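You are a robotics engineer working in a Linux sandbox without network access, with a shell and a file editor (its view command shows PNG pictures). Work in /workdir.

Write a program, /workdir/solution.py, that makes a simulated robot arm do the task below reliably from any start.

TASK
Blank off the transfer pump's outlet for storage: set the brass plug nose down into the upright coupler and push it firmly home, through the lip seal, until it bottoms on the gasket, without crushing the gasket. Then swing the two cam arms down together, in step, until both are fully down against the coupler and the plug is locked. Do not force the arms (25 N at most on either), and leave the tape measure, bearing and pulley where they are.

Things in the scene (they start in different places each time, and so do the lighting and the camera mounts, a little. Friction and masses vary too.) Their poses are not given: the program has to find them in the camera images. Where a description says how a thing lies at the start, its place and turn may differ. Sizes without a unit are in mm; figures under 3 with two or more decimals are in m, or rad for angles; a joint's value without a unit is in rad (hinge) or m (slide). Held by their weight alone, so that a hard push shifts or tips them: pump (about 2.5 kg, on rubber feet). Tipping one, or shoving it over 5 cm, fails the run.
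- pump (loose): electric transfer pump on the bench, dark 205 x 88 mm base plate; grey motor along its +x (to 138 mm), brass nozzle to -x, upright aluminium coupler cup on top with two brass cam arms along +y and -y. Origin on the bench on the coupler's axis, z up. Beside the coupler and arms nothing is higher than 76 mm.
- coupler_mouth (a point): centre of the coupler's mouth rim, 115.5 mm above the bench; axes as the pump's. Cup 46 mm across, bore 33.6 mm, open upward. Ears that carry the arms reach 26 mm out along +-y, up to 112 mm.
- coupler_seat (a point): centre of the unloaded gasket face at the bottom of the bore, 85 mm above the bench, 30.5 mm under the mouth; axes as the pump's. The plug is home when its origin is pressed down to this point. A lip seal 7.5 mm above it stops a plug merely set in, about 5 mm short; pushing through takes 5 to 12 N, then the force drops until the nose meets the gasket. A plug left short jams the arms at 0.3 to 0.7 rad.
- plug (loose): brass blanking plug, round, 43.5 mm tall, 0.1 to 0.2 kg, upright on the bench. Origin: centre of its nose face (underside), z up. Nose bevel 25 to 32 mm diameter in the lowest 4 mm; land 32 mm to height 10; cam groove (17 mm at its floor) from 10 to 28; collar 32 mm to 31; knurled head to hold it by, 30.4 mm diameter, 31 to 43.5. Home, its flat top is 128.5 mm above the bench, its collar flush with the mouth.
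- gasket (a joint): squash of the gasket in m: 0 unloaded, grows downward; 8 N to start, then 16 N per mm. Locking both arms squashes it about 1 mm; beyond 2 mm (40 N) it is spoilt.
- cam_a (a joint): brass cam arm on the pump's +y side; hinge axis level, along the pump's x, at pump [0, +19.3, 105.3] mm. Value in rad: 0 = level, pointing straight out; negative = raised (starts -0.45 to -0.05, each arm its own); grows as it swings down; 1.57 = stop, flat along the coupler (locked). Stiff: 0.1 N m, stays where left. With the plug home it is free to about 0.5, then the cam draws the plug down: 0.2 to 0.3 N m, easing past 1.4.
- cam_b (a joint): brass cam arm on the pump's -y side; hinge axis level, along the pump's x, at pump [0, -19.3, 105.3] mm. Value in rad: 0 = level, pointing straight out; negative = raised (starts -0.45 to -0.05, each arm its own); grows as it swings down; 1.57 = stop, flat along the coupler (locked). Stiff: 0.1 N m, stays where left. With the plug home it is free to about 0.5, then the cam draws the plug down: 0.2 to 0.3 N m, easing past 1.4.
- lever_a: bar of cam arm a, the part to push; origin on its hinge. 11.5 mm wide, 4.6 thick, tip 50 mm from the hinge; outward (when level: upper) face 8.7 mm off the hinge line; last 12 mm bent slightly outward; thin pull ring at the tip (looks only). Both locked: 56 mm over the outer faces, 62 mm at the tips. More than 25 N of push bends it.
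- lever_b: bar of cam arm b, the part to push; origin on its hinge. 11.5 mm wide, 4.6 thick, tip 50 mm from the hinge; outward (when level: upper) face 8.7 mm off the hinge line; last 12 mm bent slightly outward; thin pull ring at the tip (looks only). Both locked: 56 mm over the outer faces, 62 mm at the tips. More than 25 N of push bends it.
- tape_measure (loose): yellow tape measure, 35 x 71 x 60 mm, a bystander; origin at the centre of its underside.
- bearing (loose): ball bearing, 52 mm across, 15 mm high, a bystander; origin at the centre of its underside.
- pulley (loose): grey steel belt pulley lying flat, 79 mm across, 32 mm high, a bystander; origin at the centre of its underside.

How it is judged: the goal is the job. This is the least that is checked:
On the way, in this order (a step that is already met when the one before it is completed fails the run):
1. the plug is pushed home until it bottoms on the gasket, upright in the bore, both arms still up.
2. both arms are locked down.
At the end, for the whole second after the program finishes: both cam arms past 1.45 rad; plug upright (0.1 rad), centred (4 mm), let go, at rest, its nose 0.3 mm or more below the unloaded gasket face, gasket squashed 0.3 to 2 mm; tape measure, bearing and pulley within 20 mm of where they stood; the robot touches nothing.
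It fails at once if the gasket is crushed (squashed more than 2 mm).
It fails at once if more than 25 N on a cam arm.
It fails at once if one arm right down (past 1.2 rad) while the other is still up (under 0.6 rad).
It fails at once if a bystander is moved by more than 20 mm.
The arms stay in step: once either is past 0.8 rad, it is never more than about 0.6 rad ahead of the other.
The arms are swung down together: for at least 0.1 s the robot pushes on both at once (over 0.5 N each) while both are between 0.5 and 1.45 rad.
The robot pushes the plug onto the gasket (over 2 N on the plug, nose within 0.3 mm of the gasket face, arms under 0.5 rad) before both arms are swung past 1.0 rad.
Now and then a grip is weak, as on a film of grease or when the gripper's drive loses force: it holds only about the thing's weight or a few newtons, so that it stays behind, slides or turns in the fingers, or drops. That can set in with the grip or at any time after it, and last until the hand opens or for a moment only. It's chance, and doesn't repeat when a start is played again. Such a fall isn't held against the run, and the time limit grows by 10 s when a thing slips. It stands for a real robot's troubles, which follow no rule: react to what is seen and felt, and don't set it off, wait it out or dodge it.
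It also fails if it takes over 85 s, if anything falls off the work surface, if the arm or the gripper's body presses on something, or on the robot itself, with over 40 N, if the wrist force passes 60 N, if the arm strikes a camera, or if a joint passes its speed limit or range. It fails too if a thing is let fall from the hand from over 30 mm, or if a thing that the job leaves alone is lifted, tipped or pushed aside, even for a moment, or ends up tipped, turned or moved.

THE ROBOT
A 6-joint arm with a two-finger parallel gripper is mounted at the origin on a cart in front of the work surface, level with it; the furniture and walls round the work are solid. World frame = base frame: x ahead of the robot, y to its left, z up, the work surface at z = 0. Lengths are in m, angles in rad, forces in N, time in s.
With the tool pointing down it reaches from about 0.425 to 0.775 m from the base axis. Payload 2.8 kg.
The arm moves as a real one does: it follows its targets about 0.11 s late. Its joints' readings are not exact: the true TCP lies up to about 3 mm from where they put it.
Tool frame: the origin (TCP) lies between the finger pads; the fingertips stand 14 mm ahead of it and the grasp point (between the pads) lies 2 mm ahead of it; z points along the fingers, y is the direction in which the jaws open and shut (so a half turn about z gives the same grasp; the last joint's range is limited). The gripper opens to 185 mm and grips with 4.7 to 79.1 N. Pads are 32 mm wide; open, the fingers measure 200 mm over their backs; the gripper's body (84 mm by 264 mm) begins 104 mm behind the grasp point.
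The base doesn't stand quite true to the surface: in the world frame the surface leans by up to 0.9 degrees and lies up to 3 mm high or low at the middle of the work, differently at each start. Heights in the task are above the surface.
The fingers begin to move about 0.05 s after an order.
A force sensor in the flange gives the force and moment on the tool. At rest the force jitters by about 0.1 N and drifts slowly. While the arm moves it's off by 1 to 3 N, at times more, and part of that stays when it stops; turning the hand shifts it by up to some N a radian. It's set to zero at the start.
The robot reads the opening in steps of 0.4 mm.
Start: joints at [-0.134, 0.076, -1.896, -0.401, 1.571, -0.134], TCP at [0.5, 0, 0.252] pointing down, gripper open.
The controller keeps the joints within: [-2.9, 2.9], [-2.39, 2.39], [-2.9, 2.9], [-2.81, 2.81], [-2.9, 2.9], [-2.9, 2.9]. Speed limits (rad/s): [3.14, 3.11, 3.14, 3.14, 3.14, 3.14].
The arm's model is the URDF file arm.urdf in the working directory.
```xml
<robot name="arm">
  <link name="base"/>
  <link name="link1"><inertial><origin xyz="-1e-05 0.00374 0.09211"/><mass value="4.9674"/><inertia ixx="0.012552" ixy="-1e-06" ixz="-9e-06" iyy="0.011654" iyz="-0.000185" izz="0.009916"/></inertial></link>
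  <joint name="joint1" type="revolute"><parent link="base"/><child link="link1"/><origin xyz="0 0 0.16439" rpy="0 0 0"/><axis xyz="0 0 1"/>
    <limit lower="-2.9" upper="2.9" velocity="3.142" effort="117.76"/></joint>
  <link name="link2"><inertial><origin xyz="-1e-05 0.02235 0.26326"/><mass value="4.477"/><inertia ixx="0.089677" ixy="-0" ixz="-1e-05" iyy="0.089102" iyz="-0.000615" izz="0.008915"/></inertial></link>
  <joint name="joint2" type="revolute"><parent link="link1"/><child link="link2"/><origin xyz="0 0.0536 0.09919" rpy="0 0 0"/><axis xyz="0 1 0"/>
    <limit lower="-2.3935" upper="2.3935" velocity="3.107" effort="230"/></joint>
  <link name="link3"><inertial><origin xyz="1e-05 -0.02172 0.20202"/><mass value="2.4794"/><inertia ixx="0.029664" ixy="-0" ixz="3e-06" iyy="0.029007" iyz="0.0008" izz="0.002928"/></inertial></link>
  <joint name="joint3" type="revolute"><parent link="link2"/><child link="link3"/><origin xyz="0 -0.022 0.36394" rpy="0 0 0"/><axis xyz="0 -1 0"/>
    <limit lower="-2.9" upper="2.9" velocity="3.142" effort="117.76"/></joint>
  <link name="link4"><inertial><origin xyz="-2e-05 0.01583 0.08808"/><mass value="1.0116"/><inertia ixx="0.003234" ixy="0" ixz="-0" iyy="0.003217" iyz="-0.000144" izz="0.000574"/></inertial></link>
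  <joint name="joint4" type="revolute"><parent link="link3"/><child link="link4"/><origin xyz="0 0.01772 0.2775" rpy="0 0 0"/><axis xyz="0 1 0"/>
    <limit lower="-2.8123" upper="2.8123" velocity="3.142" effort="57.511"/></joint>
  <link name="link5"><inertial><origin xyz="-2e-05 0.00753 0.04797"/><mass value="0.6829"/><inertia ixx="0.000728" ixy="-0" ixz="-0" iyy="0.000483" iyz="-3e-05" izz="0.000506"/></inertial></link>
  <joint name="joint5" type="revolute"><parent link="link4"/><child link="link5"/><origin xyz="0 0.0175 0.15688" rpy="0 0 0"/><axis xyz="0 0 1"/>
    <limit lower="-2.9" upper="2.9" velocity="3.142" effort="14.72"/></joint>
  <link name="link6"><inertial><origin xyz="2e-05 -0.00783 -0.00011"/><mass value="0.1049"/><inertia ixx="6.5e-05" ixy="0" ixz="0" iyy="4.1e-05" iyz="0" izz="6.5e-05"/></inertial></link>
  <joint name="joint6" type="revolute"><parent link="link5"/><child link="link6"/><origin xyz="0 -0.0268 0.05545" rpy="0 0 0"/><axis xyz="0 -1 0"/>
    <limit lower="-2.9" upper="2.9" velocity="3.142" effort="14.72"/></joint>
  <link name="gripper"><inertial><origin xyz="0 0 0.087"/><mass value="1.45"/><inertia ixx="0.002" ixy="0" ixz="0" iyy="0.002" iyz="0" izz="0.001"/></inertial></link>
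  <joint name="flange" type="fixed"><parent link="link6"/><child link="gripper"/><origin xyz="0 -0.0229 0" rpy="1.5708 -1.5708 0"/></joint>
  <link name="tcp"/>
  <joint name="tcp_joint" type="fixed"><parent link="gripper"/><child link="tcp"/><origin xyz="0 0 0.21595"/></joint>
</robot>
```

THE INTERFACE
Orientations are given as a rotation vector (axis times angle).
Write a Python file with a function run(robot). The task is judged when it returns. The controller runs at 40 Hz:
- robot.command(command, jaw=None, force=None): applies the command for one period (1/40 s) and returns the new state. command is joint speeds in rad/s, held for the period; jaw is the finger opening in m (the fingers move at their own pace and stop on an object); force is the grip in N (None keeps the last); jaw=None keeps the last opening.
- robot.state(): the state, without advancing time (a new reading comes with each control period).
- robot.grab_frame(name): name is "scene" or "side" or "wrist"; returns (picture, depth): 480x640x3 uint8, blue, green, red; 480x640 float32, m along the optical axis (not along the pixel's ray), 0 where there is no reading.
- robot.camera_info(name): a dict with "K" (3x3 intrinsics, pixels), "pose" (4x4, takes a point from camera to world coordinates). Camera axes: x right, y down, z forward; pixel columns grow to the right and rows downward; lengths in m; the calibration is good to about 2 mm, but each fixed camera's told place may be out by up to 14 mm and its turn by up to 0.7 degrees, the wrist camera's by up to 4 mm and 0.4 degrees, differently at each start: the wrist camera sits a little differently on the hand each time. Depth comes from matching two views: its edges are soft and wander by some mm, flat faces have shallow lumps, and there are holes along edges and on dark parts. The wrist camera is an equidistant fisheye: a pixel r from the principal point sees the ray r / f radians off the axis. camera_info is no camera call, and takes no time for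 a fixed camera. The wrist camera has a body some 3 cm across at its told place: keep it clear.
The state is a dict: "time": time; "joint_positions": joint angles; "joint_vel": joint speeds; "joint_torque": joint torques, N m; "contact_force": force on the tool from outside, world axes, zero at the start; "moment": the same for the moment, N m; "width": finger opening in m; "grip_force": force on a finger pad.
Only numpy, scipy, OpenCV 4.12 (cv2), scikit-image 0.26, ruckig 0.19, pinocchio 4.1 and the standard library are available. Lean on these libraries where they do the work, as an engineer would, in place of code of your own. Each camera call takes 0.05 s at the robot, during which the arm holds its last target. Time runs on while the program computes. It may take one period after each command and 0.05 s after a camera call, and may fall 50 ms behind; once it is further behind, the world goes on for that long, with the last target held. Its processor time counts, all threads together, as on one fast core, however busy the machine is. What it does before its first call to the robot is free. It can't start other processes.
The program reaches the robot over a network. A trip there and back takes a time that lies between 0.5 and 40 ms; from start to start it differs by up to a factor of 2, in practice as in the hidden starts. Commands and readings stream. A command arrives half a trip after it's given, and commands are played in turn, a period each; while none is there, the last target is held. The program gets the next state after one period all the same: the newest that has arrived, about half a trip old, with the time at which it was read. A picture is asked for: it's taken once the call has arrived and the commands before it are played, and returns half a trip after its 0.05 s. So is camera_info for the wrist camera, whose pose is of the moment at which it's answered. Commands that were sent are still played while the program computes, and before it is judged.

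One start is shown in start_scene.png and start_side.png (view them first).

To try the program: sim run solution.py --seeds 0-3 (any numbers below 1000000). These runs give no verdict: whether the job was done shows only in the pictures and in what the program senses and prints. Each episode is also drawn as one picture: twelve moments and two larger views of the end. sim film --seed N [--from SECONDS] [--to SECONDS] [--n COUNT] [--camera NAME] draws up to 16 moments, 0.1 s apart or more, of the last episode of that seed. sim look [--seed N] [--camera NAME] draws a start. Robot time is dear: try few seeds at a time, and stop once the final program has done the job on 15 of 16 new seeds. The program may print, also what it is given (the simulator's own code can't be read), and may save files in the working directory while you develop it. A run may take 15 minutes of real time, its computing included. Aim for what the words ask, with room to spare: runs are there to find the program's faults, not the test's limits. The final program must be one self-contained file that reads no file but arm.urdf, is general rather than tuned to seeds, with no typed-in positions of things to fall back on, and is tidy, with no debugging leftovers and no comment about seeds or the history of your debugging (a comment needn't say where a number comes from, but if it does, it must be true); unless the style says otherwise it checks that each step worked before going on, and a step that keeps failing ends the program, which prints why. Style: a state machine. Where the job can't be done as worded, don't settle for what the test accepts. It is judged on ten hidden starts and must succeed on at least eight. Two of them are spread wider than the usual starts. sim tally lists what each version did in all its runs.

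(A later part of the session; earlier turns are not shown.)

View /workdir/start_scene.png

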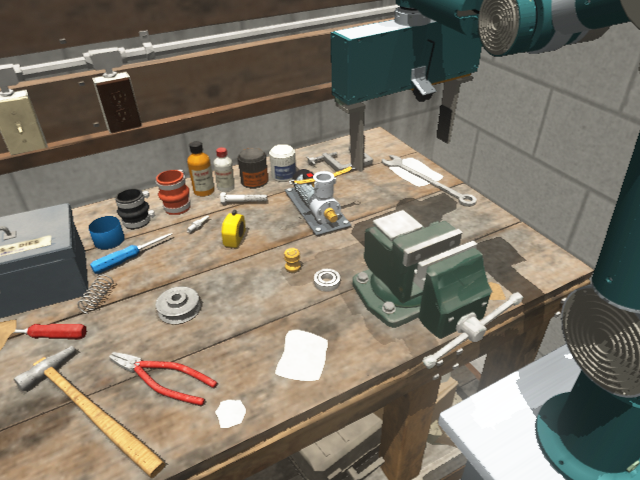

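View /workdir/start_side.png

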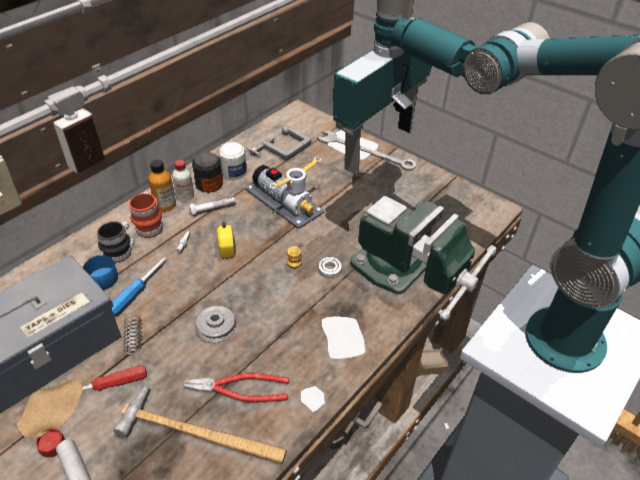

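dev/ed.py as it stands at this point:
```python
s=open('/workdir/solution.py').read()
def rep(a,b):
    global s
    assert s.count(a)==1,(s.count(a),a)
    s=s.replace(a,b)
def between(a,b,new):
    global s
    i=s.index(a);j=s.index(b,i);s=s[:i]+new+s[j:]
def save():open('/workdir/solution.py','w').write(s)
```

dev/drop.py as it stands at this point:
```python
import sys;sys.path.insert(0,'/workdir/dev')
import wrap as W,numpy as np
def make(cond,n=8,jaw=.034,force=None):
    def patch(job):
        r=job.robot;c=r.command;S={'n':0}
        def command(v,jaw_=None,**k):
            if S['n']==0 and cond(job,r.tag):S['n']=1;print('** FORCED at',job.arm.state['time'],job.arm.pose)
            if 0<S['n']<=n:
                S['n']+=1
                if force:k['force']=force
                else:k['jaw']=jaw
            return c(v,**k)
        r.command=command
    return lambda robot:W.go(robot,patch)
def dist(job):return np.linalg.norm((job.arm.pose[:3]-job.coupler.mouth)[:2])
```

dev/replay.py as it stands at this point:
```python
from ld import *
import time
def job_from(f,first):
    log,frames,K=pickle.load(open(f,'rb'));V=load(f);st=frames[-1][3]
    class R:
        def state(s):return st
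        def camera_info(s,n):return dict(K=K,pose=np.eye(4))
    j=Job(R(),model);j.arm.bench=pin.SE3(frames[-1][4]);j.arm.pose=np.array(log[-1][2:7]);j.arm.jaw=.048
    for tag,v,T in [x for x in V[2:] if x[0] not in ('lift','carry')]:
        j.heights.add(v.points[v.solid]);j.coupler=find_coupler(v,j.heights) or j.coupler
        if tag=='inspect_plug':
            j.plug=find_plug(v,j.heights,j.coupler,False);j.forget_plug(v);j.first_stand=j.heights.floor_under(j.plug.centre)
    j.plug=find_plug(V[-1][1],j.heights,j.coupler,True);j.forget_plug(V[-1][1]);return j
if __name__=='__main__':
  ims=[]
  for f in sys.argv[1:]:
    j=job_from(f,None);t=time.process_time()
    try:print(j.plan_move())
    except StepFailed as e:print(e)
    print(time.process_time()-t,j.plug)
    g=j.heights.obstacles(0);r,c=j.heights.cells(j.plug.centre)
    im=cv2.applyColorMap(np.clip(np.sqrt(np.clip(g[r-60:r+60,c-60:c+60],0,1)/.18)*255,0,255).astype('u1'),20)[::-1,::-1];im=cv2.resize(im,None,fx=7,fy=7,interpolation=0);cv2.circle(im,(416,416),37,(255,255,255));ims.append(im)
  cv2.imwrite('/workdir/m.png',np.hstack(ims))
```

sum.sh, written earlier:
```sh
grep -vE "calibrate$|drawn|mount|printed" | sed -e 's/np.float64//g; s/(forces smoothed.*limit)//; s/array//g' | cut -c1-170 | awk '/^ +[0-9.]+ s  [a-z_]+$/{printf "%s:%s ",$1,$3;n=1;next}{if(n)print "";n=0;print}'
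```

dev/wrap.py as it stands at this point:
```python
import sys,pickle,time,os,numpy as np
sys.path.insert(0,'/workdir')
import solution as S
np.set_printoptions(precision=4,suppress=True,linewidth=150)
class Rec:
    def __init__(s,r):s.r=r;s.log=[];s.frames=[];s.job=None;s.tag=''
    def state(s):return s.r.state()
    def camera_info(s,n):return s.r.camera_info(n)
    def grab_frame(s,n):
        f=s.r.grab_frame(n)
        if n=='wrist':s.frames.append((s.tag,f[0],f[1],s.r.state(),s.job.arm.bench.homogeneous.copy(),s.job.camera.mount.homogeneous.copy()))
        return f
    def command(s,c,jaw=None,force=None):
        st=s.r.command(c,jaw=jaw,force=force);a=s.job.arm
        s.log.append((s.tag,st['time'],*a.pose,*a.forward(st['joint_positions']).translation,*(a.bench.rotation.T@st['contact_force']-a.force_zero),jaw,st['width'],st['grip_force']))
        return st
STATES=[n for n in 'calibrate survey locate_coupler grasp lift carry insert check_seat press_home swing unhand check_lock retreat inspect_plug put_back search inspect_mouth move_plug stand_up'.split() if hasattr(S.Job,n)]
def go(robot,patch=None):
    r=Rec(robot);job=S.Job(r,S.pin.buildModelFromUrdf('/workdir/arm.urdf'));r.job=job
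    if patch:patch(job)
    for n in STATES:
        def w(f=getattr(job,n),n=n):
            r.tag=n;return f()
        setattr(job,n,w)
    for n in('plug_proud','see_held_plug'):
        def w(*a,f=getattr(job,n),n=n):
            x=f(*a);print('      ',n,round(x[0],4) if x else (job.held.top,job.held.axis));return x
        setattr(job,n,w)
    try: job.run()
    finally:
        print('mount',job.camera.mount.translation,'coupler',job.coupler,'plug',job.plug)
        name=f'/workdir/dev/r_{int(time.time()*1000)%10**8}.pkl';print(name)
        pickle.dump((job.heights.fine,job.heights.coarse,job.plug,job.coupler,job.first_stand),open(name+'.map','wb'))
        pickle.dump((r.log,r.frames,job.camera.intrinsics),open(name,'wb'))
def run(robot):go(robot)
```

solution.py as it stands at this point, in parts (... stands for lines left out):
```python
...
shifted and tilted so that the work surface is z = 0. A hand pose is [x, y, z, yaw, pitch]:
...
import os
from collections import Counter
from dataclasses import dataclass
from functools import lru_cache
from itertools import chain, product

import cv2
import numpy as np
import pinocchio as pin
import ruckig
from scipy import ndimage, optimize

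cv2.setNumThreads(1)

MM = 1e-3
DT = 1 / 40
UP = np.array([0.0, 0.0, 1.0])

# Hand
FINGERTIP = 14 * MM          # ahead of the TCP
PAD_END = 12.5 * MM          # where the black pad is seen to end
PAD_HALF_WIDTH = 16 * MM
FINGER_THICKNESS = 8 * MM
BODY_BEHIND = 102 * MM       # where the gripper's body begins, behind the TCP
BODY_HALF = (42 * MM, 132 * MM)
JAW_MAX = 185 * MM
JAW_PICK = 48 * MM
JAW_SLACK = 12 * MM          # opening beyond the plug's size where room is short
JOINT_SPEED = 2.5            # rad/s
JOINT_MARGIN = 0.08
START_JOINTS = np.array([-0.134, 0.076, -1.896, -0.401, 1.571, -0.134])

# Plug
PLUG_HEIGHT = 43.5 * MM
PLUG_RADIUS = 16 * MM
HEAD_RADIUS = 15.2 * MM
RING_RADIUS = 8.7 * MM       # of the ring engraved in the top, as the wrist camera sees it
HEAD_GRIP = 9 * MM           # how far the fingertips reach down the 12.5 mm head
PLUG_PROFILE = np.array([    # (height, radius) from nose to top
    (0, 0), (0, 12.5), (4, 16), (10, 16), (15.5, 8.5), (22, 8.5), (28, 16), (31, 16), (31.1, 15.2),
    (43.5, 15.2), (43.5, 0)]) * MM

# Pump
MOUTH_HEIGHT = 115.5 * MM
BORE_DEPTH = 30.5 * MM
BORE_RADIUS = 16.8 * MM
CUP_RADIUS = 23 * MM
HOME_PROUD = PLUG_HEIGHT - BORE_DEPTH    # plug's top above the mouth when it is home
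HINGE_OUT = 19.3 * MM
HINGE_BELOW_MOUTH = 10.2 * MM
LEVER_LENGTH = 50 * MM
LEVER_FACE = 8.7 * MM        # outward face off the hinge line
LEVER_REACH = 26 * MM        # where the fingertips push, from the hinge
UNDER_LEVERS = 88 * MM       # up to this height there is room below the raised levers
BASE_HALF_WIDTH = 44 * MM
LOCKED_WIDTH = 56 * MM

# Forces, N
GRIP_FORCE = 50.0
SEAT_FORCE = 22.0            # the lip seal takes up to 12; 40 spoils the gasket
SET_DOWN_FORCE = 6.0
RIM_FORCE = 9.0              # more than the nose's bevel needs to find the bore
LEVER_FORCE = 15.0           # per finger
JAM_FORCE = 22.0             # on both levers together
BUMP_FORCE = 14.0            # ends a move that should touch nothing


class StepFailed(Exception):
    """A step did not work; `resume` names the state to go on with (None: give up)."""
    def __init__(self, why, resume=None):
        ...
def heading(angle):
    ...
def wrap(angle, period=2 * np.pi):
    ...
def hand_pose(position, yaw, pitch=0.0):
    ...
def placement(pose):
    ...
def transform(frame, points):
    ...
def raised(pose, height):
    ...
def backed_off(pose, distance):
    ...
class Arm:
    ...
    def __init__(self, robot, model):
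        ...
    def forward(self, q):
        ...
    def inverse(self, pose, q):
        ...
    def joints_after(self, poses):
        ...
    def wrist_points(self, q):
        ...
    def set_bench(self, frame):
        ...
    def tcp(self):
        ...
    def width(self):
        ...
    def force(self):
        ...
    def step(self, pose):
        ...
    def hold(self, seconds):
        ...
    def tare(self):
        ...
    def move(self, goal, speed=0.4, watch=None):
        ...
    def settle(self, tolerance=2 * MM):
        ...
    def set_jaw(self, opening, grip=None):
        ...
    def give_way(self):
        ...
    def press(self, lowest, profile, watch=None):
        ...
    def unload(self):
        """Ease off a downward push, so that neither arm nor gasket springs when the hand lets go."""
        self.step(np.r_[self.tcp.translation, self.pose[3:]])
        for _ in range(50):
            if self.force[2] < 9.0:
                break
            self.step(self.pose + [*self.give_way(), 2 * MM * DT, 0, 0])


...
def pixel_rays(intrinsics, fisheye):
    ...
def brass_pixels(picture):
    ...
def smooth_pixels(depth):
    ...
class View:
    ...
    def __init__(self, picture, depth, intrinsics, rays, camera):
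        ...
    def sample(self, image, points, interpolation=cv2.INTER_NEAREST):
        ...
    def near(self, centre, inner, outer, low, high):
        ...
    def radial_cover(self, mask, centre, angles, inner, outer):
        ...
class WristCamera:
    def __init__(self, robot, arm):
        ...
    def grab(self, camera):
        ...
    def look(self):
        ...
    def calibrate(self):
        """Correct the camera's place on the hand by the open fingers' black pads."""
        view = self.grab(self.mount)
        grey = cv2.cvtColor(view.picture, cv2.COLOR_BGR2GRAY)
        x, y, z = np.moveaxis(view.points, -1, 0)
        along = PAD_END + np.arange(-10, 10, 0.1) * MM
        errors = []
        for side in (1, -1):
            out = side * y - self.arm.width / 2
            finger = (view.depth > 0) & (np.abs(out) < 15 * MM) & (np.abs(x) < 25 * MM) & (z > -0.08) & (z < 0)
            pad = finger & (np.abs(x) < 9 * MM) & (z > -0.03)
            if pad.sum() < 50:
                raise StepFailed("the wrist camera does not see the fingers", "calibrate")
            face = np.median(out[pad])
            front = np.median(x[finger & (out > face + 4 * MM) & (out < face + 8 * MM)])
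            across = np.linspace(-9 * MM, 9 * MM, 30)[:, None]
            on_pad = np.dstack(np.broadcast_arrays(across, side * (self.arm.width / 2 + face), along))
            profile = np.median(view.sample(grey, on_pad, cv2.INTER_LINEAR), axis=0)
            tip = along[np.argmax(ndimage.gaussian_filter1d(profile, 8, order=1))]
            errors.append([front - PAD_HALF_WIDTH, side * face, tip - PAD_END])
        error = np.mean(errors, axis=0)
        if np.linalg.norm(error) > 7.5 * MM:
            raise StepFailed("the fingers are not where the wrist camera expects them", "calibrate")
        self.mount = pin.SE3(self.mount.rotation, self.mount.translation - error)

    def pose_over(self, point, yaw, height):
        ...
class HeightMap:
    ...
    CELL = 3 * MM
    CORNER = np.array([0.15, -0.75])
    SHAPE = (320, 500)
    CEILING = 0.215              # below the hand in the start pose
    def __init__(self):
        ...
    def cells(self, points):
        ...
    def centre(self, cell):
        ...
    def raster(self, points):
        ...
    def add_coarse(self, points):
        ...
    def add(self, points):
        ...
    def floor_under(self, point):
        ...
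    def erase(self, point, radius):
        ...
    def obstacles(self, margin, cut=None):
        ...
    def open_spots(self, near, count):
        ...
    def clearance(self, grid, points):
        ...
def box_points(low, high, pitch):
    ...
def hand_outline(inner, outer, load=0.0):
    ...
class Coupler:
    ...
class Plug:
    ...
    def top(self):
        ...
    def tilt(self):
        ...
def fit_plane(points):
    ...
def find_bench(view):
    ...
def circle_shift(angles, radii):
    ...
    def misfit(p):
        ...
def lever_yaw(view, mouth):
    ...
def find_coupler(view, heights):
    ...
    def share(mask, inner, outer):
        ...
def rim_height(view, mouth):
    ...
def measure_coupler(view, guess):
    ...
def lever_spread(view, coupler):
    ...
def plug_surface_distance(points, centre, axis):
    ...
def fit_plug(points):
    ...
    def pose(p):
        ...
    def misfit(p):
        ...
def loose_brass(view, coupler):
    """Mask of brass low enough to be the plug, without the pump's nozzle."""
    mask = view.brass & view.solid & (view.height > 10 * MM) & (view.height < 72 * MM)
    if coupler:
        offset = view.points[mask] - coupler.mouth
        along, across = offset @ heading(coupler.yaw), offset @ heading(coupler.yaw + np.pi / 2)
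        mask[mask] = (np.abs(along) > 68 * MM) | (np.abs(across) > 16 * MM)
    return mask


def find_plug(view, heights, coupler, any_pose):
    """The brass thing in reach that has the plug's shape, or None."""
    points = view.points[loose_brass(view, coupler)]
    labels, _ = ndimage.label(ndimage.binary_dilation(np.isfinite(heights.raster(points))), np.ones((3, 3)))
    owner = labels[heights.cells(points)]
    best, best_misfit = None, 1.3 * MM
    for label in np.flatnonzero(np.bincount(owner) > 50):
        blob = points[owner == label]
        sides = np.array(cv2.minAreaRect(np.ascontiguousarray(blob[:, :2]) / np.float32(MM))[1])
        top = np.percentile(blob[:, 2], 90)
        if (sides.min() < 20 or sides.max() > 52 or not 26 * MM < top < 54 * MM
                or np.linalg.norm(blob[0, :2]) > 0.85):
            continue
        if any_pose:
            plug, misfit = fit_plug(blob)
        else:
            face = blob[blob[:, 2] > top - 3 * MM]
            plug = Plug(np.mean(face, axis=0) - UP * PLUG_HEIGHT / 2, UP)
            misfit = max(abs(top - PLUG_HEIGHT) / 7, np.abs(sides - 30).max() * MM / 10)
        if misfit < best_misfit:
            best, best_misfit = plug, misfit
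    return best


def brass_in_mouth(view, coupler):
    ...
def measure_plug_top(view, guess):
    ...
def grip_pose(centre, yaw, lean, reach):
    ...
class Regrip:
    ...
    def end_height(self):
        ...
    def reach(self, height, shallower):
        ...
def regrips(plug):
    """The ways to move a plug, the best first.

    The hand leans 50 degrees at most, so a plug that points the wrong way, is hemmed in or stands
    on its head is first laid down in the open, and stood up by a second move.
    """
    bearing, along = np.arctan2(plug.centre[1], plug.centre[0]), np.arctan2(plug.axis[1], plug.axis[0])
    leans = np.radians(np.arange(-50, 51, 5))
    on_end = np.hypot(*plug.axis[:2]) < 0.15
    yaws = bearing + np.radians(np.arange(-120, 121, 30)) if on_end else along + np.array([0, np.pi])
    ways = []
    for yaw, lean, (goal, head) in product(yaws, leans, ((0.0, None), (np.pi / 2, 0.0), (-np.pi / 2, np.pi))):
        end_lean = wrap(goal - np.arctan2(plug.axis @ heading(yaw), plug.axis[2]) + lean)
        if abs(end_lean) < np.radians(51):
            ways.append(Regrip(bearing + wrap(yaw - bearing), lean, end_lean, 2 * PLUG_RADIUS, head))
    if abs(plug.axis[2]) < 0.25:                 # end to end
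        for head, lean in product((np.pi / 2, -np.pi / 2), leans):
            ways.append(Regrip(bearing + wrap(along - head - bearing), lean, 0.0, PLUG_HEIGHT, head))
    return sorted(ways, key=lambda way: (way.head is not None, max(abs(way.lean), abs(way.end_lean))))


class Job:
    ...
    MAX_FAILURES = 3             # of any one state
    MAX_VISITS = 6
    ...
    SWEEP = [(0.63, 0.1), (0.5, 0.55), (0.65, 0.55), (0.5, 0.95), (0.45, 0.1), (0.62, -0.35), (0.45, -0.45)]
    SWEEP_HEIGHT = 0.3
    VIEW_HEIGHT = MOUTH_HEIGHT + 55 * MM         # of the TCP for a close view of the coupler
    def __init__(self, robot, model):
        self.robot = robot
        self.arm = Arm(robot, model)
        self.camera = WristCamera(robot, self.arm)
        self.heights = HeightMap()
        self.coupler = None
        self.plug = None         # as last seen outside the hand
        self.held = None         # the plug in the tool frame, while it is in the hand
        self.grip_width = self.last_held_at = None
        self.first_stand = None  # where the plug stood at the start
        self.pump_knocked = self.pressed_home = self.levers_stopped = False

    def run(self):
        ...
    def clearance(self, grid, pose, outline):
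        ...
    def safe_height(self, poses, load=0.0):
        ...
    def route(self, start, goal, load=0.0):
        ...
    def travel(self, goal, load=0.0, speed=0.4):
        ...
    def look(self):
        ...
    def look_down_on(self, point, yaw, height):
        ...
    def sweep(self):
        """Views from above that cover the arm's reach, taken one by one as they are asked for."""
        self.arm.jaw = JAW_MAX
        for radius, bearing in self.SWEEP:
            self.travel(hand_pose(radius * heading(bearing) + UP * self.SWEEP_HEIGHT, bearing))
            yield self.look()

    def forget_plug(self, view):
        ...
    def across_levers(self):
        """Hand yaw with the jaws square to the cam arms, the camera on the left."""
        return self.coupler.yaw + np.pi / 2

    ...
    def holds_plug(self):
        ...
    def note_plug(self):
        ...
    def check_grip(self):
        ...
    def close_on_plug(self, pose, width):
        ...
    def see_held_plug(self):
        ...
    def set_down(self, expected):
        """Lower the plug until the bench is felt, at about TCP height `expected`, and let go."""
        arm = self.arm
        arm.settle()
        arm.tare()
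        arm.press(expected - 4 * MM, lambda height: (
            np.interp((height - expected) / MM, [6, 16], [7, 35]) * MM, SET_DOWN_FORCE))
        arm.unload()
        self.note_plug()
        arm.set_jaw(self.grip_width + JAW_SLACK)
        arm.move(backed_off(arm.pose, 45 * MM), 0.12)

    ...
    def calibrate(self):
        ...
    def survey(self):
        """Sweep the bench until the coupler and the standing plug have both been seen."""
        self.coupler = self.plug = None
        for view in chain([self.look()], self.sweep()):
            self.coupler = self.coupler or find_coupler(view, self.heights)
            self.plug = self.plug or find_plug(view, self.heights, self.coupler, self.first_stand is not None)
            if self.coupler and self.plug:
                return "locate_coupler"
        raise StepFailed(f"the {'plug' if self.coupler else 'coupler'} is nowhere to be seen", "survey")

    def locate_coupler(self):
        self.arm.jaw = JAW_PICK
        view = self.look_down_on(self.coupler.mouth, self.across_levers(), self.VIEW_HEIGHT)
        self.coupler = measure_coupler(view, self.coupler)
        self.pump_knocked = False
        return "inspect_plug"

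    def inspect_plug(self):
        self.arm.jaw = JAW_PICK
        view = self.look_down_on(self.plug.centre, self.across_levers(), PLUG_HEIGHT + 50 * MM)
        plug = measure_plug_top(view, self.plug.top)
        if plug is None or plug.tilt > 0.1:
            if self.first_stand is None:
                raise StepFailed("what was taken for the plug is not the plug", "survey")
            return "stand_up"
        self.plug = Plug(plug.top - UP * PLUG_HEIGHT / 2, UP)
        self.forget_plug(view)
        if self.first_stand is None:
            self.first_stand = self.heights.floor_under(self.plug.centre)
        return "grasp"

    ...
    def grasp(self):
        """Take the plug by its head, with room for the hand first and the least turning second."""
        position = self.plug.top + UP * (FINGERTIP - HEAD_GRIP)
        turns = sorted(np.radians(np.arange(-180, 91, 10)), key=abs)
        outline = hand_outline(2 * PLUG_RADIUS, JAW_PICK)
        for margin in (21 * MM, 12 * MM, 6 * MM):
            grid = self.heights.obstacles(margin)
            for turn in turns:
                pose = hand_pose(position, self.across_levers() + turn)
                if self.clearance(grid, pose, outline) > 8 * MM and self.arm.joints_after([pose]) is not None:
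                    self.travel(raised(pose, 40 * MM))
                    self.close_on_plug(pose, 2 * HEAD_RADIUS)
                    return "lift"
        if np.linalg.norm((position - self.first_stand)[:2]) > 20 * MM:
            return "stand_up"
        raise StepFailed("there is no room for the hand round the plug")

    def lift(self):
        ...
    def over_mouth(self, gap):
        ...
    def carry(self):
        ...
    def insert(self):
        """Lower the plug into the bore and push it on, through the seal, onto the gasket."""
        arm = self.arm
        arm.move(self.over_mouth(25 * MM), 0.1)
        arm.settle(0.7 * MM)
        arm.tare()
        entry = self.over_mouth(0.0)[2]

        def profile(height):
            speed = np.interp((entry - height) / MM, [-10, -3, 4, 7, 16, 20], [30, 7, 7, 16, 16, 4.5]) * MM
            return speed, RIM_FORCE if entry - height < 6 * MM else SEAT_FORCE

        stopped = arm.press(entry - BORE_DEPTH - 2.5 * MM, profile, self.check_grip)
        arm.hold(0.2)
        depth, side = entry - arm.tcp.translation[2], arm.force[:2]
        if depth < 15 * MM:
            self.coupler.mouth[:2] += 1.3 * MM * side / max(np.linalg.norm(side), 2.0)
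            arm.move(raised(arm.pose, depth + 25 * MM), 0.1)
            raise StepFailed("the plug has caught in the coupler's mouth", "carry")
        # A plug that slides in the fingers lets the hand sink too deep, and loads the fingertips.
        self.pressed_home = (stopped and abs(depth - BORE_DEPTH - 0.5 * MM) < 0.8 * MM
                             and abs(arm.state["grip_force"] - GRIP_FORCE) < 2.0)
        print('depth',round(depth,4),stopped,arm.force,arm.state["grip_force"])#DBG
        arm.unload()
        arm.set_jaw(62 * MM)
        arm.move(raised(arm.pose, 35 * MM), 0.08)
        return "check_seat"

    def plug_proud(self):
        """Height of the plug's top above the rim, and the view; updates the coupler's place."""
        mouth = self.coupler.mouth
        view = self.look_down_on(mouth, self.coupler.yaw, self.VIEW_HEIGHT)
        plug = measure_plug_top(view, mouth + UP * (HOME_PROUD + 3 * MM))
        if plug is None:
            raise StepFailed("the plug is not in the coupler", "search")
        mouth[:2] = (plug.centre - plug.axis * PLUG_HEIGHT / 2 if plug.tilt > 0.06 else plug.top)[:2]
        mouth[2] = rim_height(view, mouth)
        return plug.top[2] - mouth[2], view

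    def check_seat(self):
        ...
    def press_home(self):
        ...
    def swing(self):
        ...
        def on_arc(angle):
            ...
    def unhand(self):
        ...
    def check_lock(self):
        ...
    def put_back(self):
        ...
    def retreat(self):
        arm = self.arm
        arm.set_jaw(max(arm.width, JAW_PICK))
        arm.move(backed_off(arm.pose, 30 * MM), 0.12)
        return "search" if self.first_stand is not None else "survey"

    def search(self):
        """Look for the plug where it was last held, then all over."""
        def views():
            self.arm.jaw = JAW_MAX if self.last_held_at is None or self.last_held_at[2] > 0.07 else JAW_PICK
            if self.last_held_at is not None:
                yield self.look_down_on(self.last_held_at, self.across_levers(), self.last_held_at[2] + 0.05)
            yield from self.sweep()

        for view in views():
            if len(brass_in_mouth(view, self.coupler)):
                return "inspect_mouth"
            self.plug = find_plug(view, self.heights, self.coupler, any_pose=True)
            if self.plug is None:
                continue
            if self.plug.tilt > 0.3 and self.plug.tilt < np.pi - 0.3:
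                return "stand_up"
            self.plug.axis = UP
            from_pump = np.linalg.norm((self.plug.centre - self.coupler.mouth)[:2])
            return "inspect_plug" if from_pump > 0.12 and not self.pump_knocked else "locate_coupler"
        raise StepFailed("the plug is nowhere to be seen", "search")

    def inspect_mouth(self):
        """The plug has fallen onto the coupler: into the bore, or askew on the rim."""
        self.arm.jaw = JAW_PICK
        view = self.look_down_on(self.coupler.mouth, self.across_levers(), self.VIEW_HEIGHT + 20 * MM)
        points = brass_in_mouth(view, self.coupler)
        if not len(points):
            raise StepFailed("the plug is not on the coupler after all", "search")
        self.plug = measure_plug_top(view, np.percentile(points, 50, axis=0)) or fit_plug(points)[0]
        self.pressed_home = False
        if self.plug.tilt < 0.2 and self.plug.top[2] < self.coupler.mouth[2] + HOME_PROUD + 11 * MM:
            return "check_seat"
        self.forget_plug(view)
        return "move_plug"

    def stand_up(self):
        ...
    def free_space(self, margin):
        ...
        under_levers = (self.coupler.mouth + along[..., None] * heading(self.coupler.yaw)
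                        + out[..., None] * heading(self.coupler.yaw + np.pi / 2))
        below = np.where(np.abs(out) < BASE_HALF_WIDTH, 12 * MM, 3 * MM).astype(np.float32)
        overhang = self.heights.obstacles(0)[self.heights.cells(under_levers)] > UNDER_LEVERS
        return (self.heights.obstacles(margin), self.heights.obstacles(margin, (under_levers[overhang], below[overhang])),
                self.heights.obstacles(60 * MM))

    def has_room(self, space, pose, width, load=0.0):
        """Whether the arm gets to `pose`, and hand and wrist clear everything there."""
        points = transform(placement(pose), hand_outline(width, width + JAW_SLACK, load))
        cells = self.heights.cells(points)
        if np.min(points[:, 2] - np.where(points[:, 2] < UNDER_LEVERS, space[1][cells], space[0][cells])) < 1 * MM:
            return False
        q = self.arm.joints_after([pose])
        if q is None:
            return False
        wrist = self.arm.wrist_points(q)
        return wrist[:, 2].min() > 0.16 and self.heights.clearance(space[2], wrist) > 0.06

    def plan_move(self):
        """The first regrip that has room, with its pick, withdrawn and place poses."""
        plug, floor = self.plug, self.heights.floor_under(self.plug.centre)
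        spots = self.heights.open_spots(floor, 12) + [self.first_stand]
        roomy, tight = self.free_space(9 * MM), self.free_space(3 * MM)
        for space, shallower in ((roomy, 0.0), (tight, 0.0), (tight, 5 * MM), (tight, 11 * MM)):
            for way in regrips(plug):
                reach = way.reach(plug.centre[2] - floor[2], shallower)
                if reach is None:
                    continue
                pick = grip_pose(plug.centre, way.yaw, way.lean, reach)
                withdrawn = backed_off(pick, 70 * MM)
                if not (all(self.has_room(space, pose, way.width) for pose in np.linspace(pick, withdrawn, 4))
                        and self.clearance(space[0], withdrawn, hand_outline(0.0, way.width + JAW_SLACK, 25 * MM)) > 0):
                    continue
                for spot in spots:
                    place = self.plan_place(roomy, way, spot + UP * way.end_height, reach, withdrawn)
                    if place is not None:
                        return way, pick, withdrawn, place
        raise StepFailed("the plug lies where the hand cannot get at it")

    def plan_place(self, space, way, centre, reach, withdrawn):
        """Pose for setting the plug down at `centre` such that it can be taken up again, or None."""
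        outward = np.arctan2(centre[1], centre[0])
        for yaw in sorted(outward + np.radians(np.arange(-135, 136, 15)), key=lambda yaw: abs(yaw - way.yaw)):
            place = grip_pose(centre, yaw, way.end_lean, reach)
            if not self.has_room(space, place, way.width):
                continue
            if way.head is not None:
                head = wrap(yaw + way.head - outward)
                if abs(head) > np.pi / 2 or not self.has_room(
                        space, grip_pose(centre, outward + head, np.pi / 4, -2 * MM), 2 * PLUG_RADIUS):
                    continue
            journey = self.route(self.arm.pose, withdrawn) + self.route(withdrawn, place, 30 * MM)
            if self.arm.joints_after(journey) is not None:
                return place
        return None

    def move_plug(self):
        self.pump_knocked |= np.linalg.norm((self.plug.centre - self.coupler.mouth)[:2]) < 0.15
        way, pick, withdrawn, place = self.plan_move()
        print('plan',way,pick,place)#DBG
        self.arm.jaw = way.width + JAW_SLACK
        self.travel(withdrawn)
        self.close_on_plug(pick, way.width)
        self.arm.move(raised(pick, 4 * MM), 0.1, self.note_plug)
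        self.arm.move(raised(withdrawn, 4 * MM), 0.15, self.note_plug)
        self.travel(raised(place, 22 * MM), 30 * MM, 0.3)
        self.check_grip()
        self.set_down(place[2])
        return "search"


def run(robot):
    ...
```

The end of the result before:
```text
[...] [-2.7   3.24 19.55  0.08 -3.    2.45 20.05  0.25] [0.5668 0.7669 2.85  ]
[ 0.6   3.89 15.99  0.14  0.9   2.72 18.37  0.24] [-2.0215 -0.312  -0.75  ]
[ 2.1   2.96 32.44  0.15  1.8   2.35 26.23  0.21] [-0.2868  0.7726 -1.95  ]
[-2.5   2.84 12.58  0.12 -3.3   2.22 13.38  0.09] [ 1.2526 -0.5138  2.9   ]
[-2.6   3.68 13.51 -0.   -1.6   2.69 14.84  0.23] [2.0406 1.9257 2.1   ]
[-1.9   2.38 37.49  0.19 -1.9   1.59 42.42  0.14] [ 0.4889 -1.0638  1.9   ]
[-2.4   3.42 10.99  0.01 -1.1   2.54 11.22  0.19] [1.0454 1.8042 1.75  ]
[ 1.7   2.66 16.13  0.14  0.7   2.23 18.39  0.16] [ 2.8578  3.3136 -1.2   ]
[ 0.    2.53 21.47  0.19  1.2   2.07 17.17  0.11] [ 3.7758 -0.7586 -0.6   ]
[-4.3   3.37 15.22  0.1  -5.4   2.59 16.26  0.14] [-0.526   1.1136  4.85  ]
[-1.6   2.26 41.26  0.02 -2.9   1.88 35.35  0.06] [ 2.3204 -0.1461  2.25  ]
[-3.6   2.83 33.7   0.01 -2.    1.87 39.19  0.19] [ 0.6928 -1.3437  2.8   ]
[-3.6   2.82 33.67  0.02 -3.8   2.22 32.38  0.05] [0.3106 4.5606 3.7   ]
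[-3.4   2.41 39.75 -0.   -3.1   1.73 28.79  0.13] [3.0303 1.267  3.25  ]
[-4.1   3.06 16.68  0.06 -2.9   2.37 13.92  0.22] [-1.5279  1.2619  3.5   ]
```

```bash
cd /workdir/dev; python - <<'E'
from ed import *
import ed
rep("PAD_END = 12.5","PAD_END = 11.5")
rep("HEAD_GRIP = 9 * MM           #","HEAD_GRIP = 9.5 * MM         #")
rep("from scipy import ndimage, optimize","from scipy import ndimage, optimize, signal")
rep('''            tip = along[np.argmax(ndimage.gaussian_filter1d(profile, 8, order=1))]
            errors.append([front - PAD_HALF_WIDTH, side * face, tip - PAD_END])
''','''            steps = signal.find_peaks(ndimage.gaussian_filter1d(profile, 8, order=1), height=0.6)[0]
            errors.append([front - PAD_HALF_WIDTH, side * face, along[steps[0]] - PAD_END if len(steps) else np.nan])
''')
rep('''        error = np.mean(errors, axis=0)
        if np.linalg.norm(error) > 7.5 * MM:''','''        error = np.nanmean(errors, axis=0)
        if not np.linalg.norm(error) < 9 * MM:''')
rep("LEVER_FORCE = 15.0 ","LEVER_FORCE = 14.0 ")
rep("GRIP_FORCE = 50.0\n","GRIP_FORCE = 50.0\nLIGHT_GRIP = 5.0\n")
rep("for _ in range(50):\n            if self.force[2] < 9.0","for _ in range(20):\n            if self.force[2] < 9.0")
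rep('''        arm.unload()
        arm.set_jaw(62 * MM)
''','''        arm.unload()
        arm.set_jaw(0.0, LIGHT_GRIP)             # brakes the plug while the gasket recovers
        arm.set_jaw(62 * MM, GRIP_FORCE)
''')
rep('''        """Hand yaw with the jaws square to the cam arms, the camera on the left."""
        return self.coupler.yaw + np.pi / 2
''','''        """Hand yaw with the jaws square to the cam arms, within the last joint's range."""
        bearing = np.arctan2(self.coupler.mouth[1], self.coupler.mouth[0])
        return self.coupler.yaw + (np.pi / 2 if self.coupler.yaw - bearing < 0.7 else -np.pi / 2)
''')
rep("np.radians(np.arange(-180, 91, 10)), key=abs","np.radians(np.arange(-180, 181, 10)), key=abs")
rep('''        mouth[:2] = (plug.centre - plug.axis * PLUG_HEIGHT / 2 if plug.tilt > 0.06 else plug.top)[:2]
''','''        shift = ((plug.centre if plug.tilt > 0.06 else plug.top) - mouth)[:2]
        mouth[:2] += shift * (0.5 if np.linalg.norm(shift) < 2.5 * MM else 1.0)    # the plug has play in the bore
''')
rep("def find_plug(view, heights, coupler, any_pose):","def find_plug(view, heights, coupler, decoys, any_pose):")
rep('''or np.linalg.norm(blob[0, :2]) > 0.85):''','''or np.linalg.norm(blob[0, :2]) > 0.85
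                or any(np.linalg.norm(np.mean(blob[:, :2], axis=0) - decoy[:2]) < 30 * MM for decoy in decoys)):''')
rep('''    if coupler:
        offset = view.points[mask] - coupler.mouth
        along, across = offset @ heading(coupler.yaw), offset @ heading(coupler.yaw + np.pi / 2)
        mask[mask] = (np.abs(along) > 68 * MM) | (np.abs(across) > 16 * MM)
''','''    offset = view.points[mask] - coupler.mouth
    along, across = offset @ heading(coupler.yaw), offset @ heading(coupler.yaw + np.pi / 2)
    mask[mask] = (np.abs(along) > 68 * MM) | (np.abs(across) > 16 * MM)
''')
between("        self.coupler = self.plug = None\n        for view in chain","        raise StepFailed(f\"the {'plug'",'''        self.coupler, unsearched = None, []
        for view in chain([self.look()], self.sweep()):
            self.coupler = self.coupler or find_coupler(view, self.heights)
            unsearched.append(view)
            while self.coupler and unsearched:   # only then can the pump's brass nozzle be ruled out
                self.plug = find_plug(unsearched.pop(), self.heights, self.coupler, self.decoys,
                                      any_pose=self.first_stand is not None)
                if self.plug:
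                    return "locate_coupler"
''')
rep("self.coupler, any_pose=True)","self.coupler, self.decoys, any_pose=True)")
rep('''                raise StepFailed("what was taken''','''                self.decoys.append(self.plug.centre)
                raise StepFailed("what was taken''')
rep("        self.held = None         #","        self.decoys = []         # things that were taken for the plug from afar\n        self.held = None         #")
rep('''        self.arm.jaw = JAW_MAX
        for radius, bearing in self.SWEEP:
            self.travel(hand_pose(radius * heading(bearing) + UP * self.SWEEP_HEIGHT, bearing))
''','''        for radius, bearing in self.SWEEP:
            self.travel(hand_pose(radius * heading(bearing) + UP * self.SWEEP_HEIGHT, bearing))
            if self.arm.jaw < JAW_MAX:
                self.arm.set_jaw(JAW_MAX)
''')
between("        def views():","            if len(brass_in_mouth",'''        self.arm.jaw = JAW_PICK
        first = self.look_down_on(self.last_held_at, self.across_levers(), self.last_held_at[2] + 60 * MM)
        for view in chain([first], self.sweep()):
''')
rep('''            if self.plug.tilt > 0.3 and self.plug.tilt < np.pi - 0.3:''','''            if 0.3 < self.plug.tilt < np.pi - 0.3:''')
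rep('''        self.set_down(place[2])
        return''','''        self.set_down(place[2])
        self.heights.add(box_points(*(centre + side * 24 * MM for side in (-1, 1)), 3 * MM))
        self.last_held_at = centre
        return''')
rep('''        self.arm.jaw = way.width + JAW_SLACK
''','''        centre = placement(place).act(placement(pick).actInv(self.plug.centre))
        self.arm.jaw = way.width + JAW_SLACK
''')
rep('''        return "search" if self.first_stand is not None else "survey"''','''        return "survey" if self.last_held_at is None else "search"''')
rep('''        self.pressed_home = False
        if self.plug.tilt < 0.2''','''        self.pressed_home, self.pump_knocked = False, True
        if self.plug.tilt < 0.2''')
ed.s=ed.s.replace("stand_up","inspect_fallen").replace("move_plug","regrip")
save()
E
sed -i 's/move_plug stand_up/regrip inspect_fallen/' wrap.py
cat > d_mouth.py <<'E'
import sys;sys.path.insert(0,'/workdir/dev')
from drop import *
run=make(lambda j,t:t=='carry' and dist(j)<.0045)
E
cat > d_early.py <<'E'
import sys;sys.path.insert(0,'/workdir/dev')
from drop import *
run=make(lambda j,t:t=='carry' and np.linalg.norm((j.arm.pose[:3]-j.plug.centre)[:2])>.04)
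E
cd ..; sim run dev/d_mouth.py --seeds 18-20 | sh dev/sum.sh;  sim run dev/d_early.py --seeds 21 | sh dev/sum.sh
```

```text
seed 18: ran (35.11 s, 0.39 s of it while the program computed)
  peaks : {'wrist_N': 23.39, 'joint_speed': 0.69}
0.1:survey 0.7:locate_coupler 2.2:inspect_plug 4.2:grasp 6.4:lift 
           see_held_plug (([-0.0002,  0.0001,  0.005 ]), ([-0.0003,  0.0016, -1.    ]))
7.1:carry 
    ** FORCED at 9.8583 [0.6172 0.0456 0.1975 1.2269 0.    ]
             failed: the plug is not in the fingers
10.6:retreat 11.9:search 12.7:inspect_mouth 13.7:check_seat 
           plug_proud 0.0177
15.3:press_home 
    short -0.001539598078802773 [-6.5129  3.3121 22.207 ]
23.4:check_seat 
           plug_proud 0.0139
24.4:swing 31.3:unhand 32.8:check_lock 
           plug_proud 0.0124
    spread 0.03325
    The plug is home and both cam arms are locked.
    /workdir/dev/r_16285820.pkl
seed 19: ran (35.48 s, 0.37 s of it while the program computed)
  peaks : {'wrist_N': 23.93, 'joint_speed': 0.69}
0.1:survey 0.7:locate_coupler 2.2:inspect_plug 4.4:grasp 6.5:lift 
           see_held_plug (([-0.0007, -0.0001,  0.0053]), ([-0.0008,  0.008 , -1.    ]))
7.3:carry 
    ** FORCED at 10.3583 [0.6422 0.1075 0.1986 1.2084 0.    ]
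             failed: the plug is not in the fingers
11.1:retreat 12.4:search 13.3:inspect_mouth 14.2:check_seat 
           plug_proud 0.0178
15.7:press_home 
    short -0.0016273108439050221 [-7.0496  2.5886 22.4252]
23.9:check_seat 
           plug_proud 0.014
24.8:swing 31.7:unhand 33.2:check_lock 
           plug_proud 0.0125
    spread 0.03275
    The plug is home and both cam arms are locked.
    /workdir/dev/r_16287402.pkl
seed 20: ran (35.15 s, 0.39 s of it while the program computed)
  peaks : {'wrist_N': 24.0, 'joint_speed': 0.67}
0.1:survey 0.8:locate_coupler 2.5:inspect_plug 4.6:grasp 6.7:lift 
           see_held_plug (([ 0.0003, -0.0001,  0.0043]), ([ 0.0033,  0.0016, -1.    ]))
7.4:carry 
    ** FORCED at 10.2833 [ 0.6525 -0.017   0.192   1.5879  0.    ]
             failed: the plug is not in the fingers
11.0:retreat 12.3:search 13.1:inspect_mouth 14.0:check_seat 
           plug_proud 0.0176
15.5:press_home 
    short -0.0015828567074605282 [-6.8288  4.1893 22.8702]
23.4:check_seat 
           plug_proud 0.0139
24.4:swing 31.3:unhand 32.8:check_lock 
           plug_proud 0.0126
    spread 0.0325
    The plug is home and both cam arms are locked.
    /workdir/dev/r_16285417.pkl
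3 run
seed 21: ran (31.07 s, 1.23 s of it while the program computed)
  peaks : {'wrist_N': 7.66, 'joint_speed': 0.67}
0.1:survey 0.7:locate_coupler 2.1:inspect_plug 4.1:grasp 6.3:lift 
           see_held_plug (([-0.0005,  0.0001,  0.0048]), ([ 0.0003,  0.0085, -1.    ]))
7.0:carry 
    ** FORCED at 8.5333 [0.5922 0.3009 0.1929 1.2357 0.    ]
             failed: the plug is not in the fingers
10.5:retreat 11.8:search 12.7:inspect_fallen 
    fallen Plug(centre=([0.6004, 0.2321, 0.017 ]), axis=([ 0.0368, -0.9992, -0.0154])) 0.0004537148164155415
15.6:regrip 
    plan Regrip(yaw=(-1.5339938470016523), lean=(0.0), end_lean=(-0.015414898084608275), width=0.032, head=0.0) [ 0.6004  0.2321  0.023  -1.534  -0.    ] [0.6015 0.2414 0
26.0:search 26.8:inspect_fallen 
    fallen Plug(centre=([0.603 , 0.2408, 0.0169]), axis=([0.3938, 0.9192, 0.0015])) 0.0004790509635527398
29.4:regrip 
    Giving up in 'regrip': the plug lies where the hand cannot get at it.
    /workdir/dev/r_16340546.pkl
1 run
```

```bash
cd /workdir/dev; python - <<'E'
from ed import *
rep("self.heights.add(box_points(*(centre + side * 24 * MM for side in (-1, 1)), 3 * MM))","self.heights.add(centre + box_points(-np.full(3, PLUG_RADIUS), (PLUG_RADIUS, PLUG_RADIUS, PLUG_HEIGHT / 2), 2 * MM))")
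save()
E
cat > o9.py <<'E'
from replay import *
f='/workdir/dev/r_16340546.pkl'
log,frames,K=pickle.load(open(f,'rb'));st=frames[-1][3]
class R:
    def state(s):return st
    def camera_info(s,n):return dict(K=K,pose=np.eye(4))
j=Job(R(),model);j.arm.bench=pin.SE3(frames[-1][4]);j.arm.pose=np.array(log[-1][2:7]);j.arm.jaw=.048
j.heights.fine,j.heights.coarse,j.plug,j.coupler,j.first_stand=pickle.load(open(f+'.map','rb'))
r,c=j.heights.cells(j.plug.centre);print((j.heights.fine[r-10:r+11:2,c-10:c+11:2]*1e3).round())
j.heights.erase(j.plug.centre,.042);print(j.plan_move())
E
python o9.py
```

```text
[[-0.  0. -0. -0. -1.  0.  1. -0. -0.  0.  0.]
 [-0. 40. -0. -0. -0. -0. -0. -0.  0. 40.  1.]
 [-0. -0. -0. -0. -0. -0. -0. -0. -0.  0.  0.]
 [-1. -0. -0. -0. -0. -0. -0. -0. -0. -0. -0.]
 [-1. -0. -0. -0. -0. -0. -0. -0. -0. -0. -0.]
 [-0. -0. -0. -0. -0. -0. -0. -0. -0. -0. -0.]
 [-0. -0. -0. -0. -0. -0. -0. -0. -0. -0.  0.]
 [ 0.  1.  0. -1. -0. -0. -0. -0. -0. -0. -0.]
 [-0.  0. -0.  0.  0. -0. -0. -0. -0.  1.  0.]
 [ 0. -0.  0.  0. -0.  0.  0. -0. -0.  1.  1.]
 [ 0.  0.  1.  1.  0.  1.  0. -0.  0.  0.  0.]]
(Regrip(yaw=np.float64(-0.40477572430818753), lean=np.float64(0.0), end_lean=0.0, width=0.043500000000000004, head=1.5707963267948966), array([ 0.603 ,  0.2408,  0.0229, -0.4048, -0.    ]), array([ 0.603 ,  0.2408,  0.0929, -0.4048, -0.    ]), array([ 0.6015,  0.2415,  0.0216, -0.4036, -0.    ]))
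```

```bash
cd /workdir/dev; python - <<'E'
from ed import *
between("        for space, shallower in ((roomy","        raise StepFailed(\"the plug lies where",'''        fits = ((roomy, 0.0), (tight, 0.0), (tight, 5 * MM), (tight, 11 * MM))
        for (space, shallower), way in sorted(product(fits, regrips(plug)), key=lambda pair: pair[1].head is not None):
            reach = way.reach(plug.centre[2] - floor[2], shallower)
            if reach is None:
                continue
            pick = grip_pose(plug.centre, way.yaw, way.lean, reach)
            withdrawn = backed_off(pick, WITHDRAWAL)
            if not (all(self.has_room(space, pose, way.width) for pose in np.linspace(pick, withdrawn, 4))
                    and self.clearance(space[0], withdrawn, hand_outline(0.0, way.width + JAW_SLACK, 25 * MM)) > 0):
                continue
            for spot in spots:
                place = self.plan_place(roomy, way, spot + UP * way.end_height, reach, withdrawn)
                if place is not None:
                    return way, pick, withdrawn, place
''')
rep('''                head = wrap(yaw + way.head - outward)
                if abs(head) > np.pi / 2 or not self.has_room(
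                        space, grip_pose(centre, outward + head, np.pi / 4, -2 * MM), 2 * PLUG_RADIUS):
                    continue
''','''                head = wrap(yaw + way.head - outward)
                again = grip_pose(centre, outward + head, np.pi / 4, -2 * MM)
                if abs(head) > 1.6 or not all(self.has_room(space, pose, 2 * PLUG_RADIUS) for pose in
                                              (again, raised(backed_off(again, WITHDRAWAL + 20 * MM), 60 * MM))):
                    continue
''')
rep("JOINT_SPEED =","WITHDRAWAL = 70 * MM         # along the fingers, to get a fallen plug out of its corner\nJOINT_SPEED =")
rep("sorted(ways, key=lambda way: (way.head is not None, max(abs(way.lean), abs(way.end_lean))))","sorted(ways, key=lambda way: max(abs(way.lean), abs(way.end_lean)))")
rep("The ways to move a plug, the best first.","The ways to move a plug, those that lean the hand least first.")
rep("def has_room(self, space, pose, width, load=0.0):","def has_room(self, space, pose, width):")
rep("hand_outline(width, width + JAW_SLACK, load))","hand_outline(width, width + JAW_SLACK))")
save()
E
python o9.py; cat >> o9.py <<'E'
sp=j.free_space(.003)
for w in regrips(j.plug):
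    if w.head is None:
        p=grip_pose(j.plug.centre,w.yaw,w.lean,w.reach(.017,0));print(w.yaw,w.lean,[(j.clearance(sp[0],x,hand_outline(.032,.044)).round(4),j.arm.joints_after([x]) is not None) for x in (p,backed_off(p,.07))])
E
python o9.py | tail -6; cd ..; sim run dev/d_early.py --seeds 21-22 | sh dev/sum.sh
```

```text
[[-0.  0. -0. -0. -1.  0.  1. -0. -0.  0.  0.]
 [-0. 40. -0. -0. -0. -0. -0. -0.  0. 40.  1.]
 [-0. -0. -0. -0. -0. -0. -0. -0. -0.  0.  0.]
 [-1. -0. -0. -0. -0. -0. -0. -0. -0. -0. -0.]
 [-1. -0. -0. -0. -0. -0. -0. -0. -0. -0. -0.]
 [-0. -0. -0. -0. -0. -0. -0. -0. -0. -0. -0.]
 [-0. -0. -0. -0. -0. -0. -0. -0. -0. -0.  0.]
 [ 0.  1.  0. -1. -0. -0. -0. -0. -0. -0. -0.]
 [-0.  0. -0.  0.  0. -0. -0. -0. -0.  1.  0.]
 [ 0. -0.  0.  0. -0.  0.  0. -0. -0.  1.  1.]
 [ 0.  0.  1.  1.  0.  1.  0. -0.  0.  0.  0.]]
(Regrip(yaw=np.float64(-0.40477572430818753), lean=np.float64(0.0), end_lean=0.0, width=0.043500000000000004, head=1.5707963267948966), array([ 0.603 ,  0.2408,  0.0229, -0.4048, -0.    ]), array([ 0.603 ,  0.2408,  0.0929, -0.4048, -0.    ]), array([ 0.5715,  0.2715,  0.0217,  0.1817, -0.    ]))
1.166020602486709 0.7853981633974483 [(np.float64(0.0052), True), (np.float64(0.0533), False)]
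-1.975572051103084 -0.7853981633974483 [(np.float64(0.0052), True), (np.float64(0.0533), False)]
1.166020602486709 0.6981317007977318 [(np.float64(0.0052), True), (np.float64(0.0574), False)]
-1.975572051103084 -0.6981317007977318 [(np.float64(0.0052), True), (np.float64(0.0574), False)]
1.166020602486709 0.8726646259971648 [(np.float64(0.0052), False), (np.float64(0.0487), False)]
-1.975572051103084 -0.8726646259971648 [(np.float64(0.0052), False), (np.float64(0.0487), False)]
seed 21: ran (71.7 s, 1.65 s of it while the program computed)
  peaks : {'wrist_N': 23.42, 'joint_speed': 0.75}
0.1:survey 0.7:locate_coupler 2.1:inspect_plug 4.1:grasp 6.3:lift 
           see_held_plug (([-0.0005,  0.0002,  0.0048]), ([ 0.0003,  0.0086, -1.    ]))
7.0:carry 
    ** FORCED at 8.5333 [0.5922 0.3009 0.1929 1.2362 0.    ]
             failed: the plug is not in the fingers
10.5:retreat 11.8:search 12.7:inspect_fallen 
    fallen Plug(centre=([0.5994, 0.2336, 0.017 ]), axis=([ 0.045 , -0.9989, -0.0122])) 0.0004410101855040056
15.6:regrip 
    plan Regrip(yaw=(-1.525768488506469), lean=(0.0), end_lean=(-0.012226563362645049), width=0.032, head=0.0) [ 0.5994  0.2336  0.023  -1.5258 -0.    ] [0.6015 0.2414 0.
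27.2:search 28.2:inspect_fallen 
    fallen Plug(centre=([0.6037, 0.2417, 0.0169]), axis=([-0.1208,  0.9927,  0.0035])) 0.00042563215072695555
30.8:regrip 
    plan Regrip(yaw=(1.691906410084914), lean=(0.7853981633974483), end_lean=(-0.7819371992644992), width=0.032, head=None) [ 0.6026  0.2506  0.0259  1.6919 -0.7854] [ 0.
41.1:search 43.6:inspect_plug 44.4:grasp 46.5:lift 
           see_held_plug (([-0.0003,  0.0002,  0.0047]), ([-0.0067,  0.0044, -1.    ]))
47.3:carry 
           see_held_plug (([-0.0003,  0.0002,  0.0046]), ([ 0.005 , -0.0012, -1.    ]))
50.2:insert 
    depth 0.0311 True [-7.546   1.9745 22.9047] 50.105959475040436
59.3:check_seat 
           plug_proud 0.0138
60.8:swing 67.8:unhand 69.3:check_lock 
           plug_proud 0.0128
    spread 0.0325
    The plug is home and both cam arms are locked.
    /workdir/dev/r_16475430.pkl
seed 22: ran (70.64 s, 1.52 s of it while the program computed)
  peaks : {'wrist_N': 22.11, 'joint_speed': 0.74}
0.1:survey 0.9:locate_coupler 2.7:inspect_plug 4.9:grasp 7.0:lift 
           see_held_plug (([-0.0001,  0.0001,  0.0047]), ([-0.002 ,  0.0005, -1.    ]))
7.7:carry 
    ** FORCED at 9.2583 [0.621  0.3248 0.1934 1.6909 0.    ]
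             failed: the plug is not in the fingers
11.4:retreat 12.7:search 13.8:inspect_fallen 
    fallen Plug(centre=([0.6091, 0.2597, 0.0159]), axis=([-0.2267, -0.974 , -0.0031])) 0.0003963801680553432
16.3:regrip 
    plan Regrip(yaw=(2.912951229491903), lean=(0.0), end_lean=0.0, width=0.043500000000000004, head=1.5707963267948966) [ 0.6091  0.2597  0.0219  2.913  -0.    ] [ 0.6015
26.1:search 27.7:inspect_fallen 
    fallen Plug(centre=([0.6039, 0.2421, 0.0158]), axis=([-0.1315,  0.9913,  0.0037])) 0.0003861765620458742
29.8:regrip 
    plan Regrip(yaw=(1.702674896333103), lean=(0.7853981633974483), end_lean=(-0.781744226064478), width=0.032, head=None) [ 0.6027  0.2513  0.025   1.7027 -0.7854] [ 0.5
39.5:search 42.1:inspect_plug 42.9:grasp 45.1:lift 
           see_held_plug (([0.    , 0.0001, 0.0049]), ([-0.0125,  0.0058, -0.9999]))
45.8:carry 
           see_held_plug (([0.    , 0.0002, 0.0049]), ([-0.015 ,  0.0045, -0.9999]))
48.9:insert 
    depth 0.0312 True [-6.7632 -0.2097 22.3138] 50.09097442030907
58.3:check_seat 
           plug_proud 0.0136
59.8:swing 66.7:unhand 68.2:check_lock 
           plug_proud 0.0125
    spread 0.0335
    The plug is home and both cam arms are locked.
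    /workdir/dev/r_16478430.pkl
2 run
```

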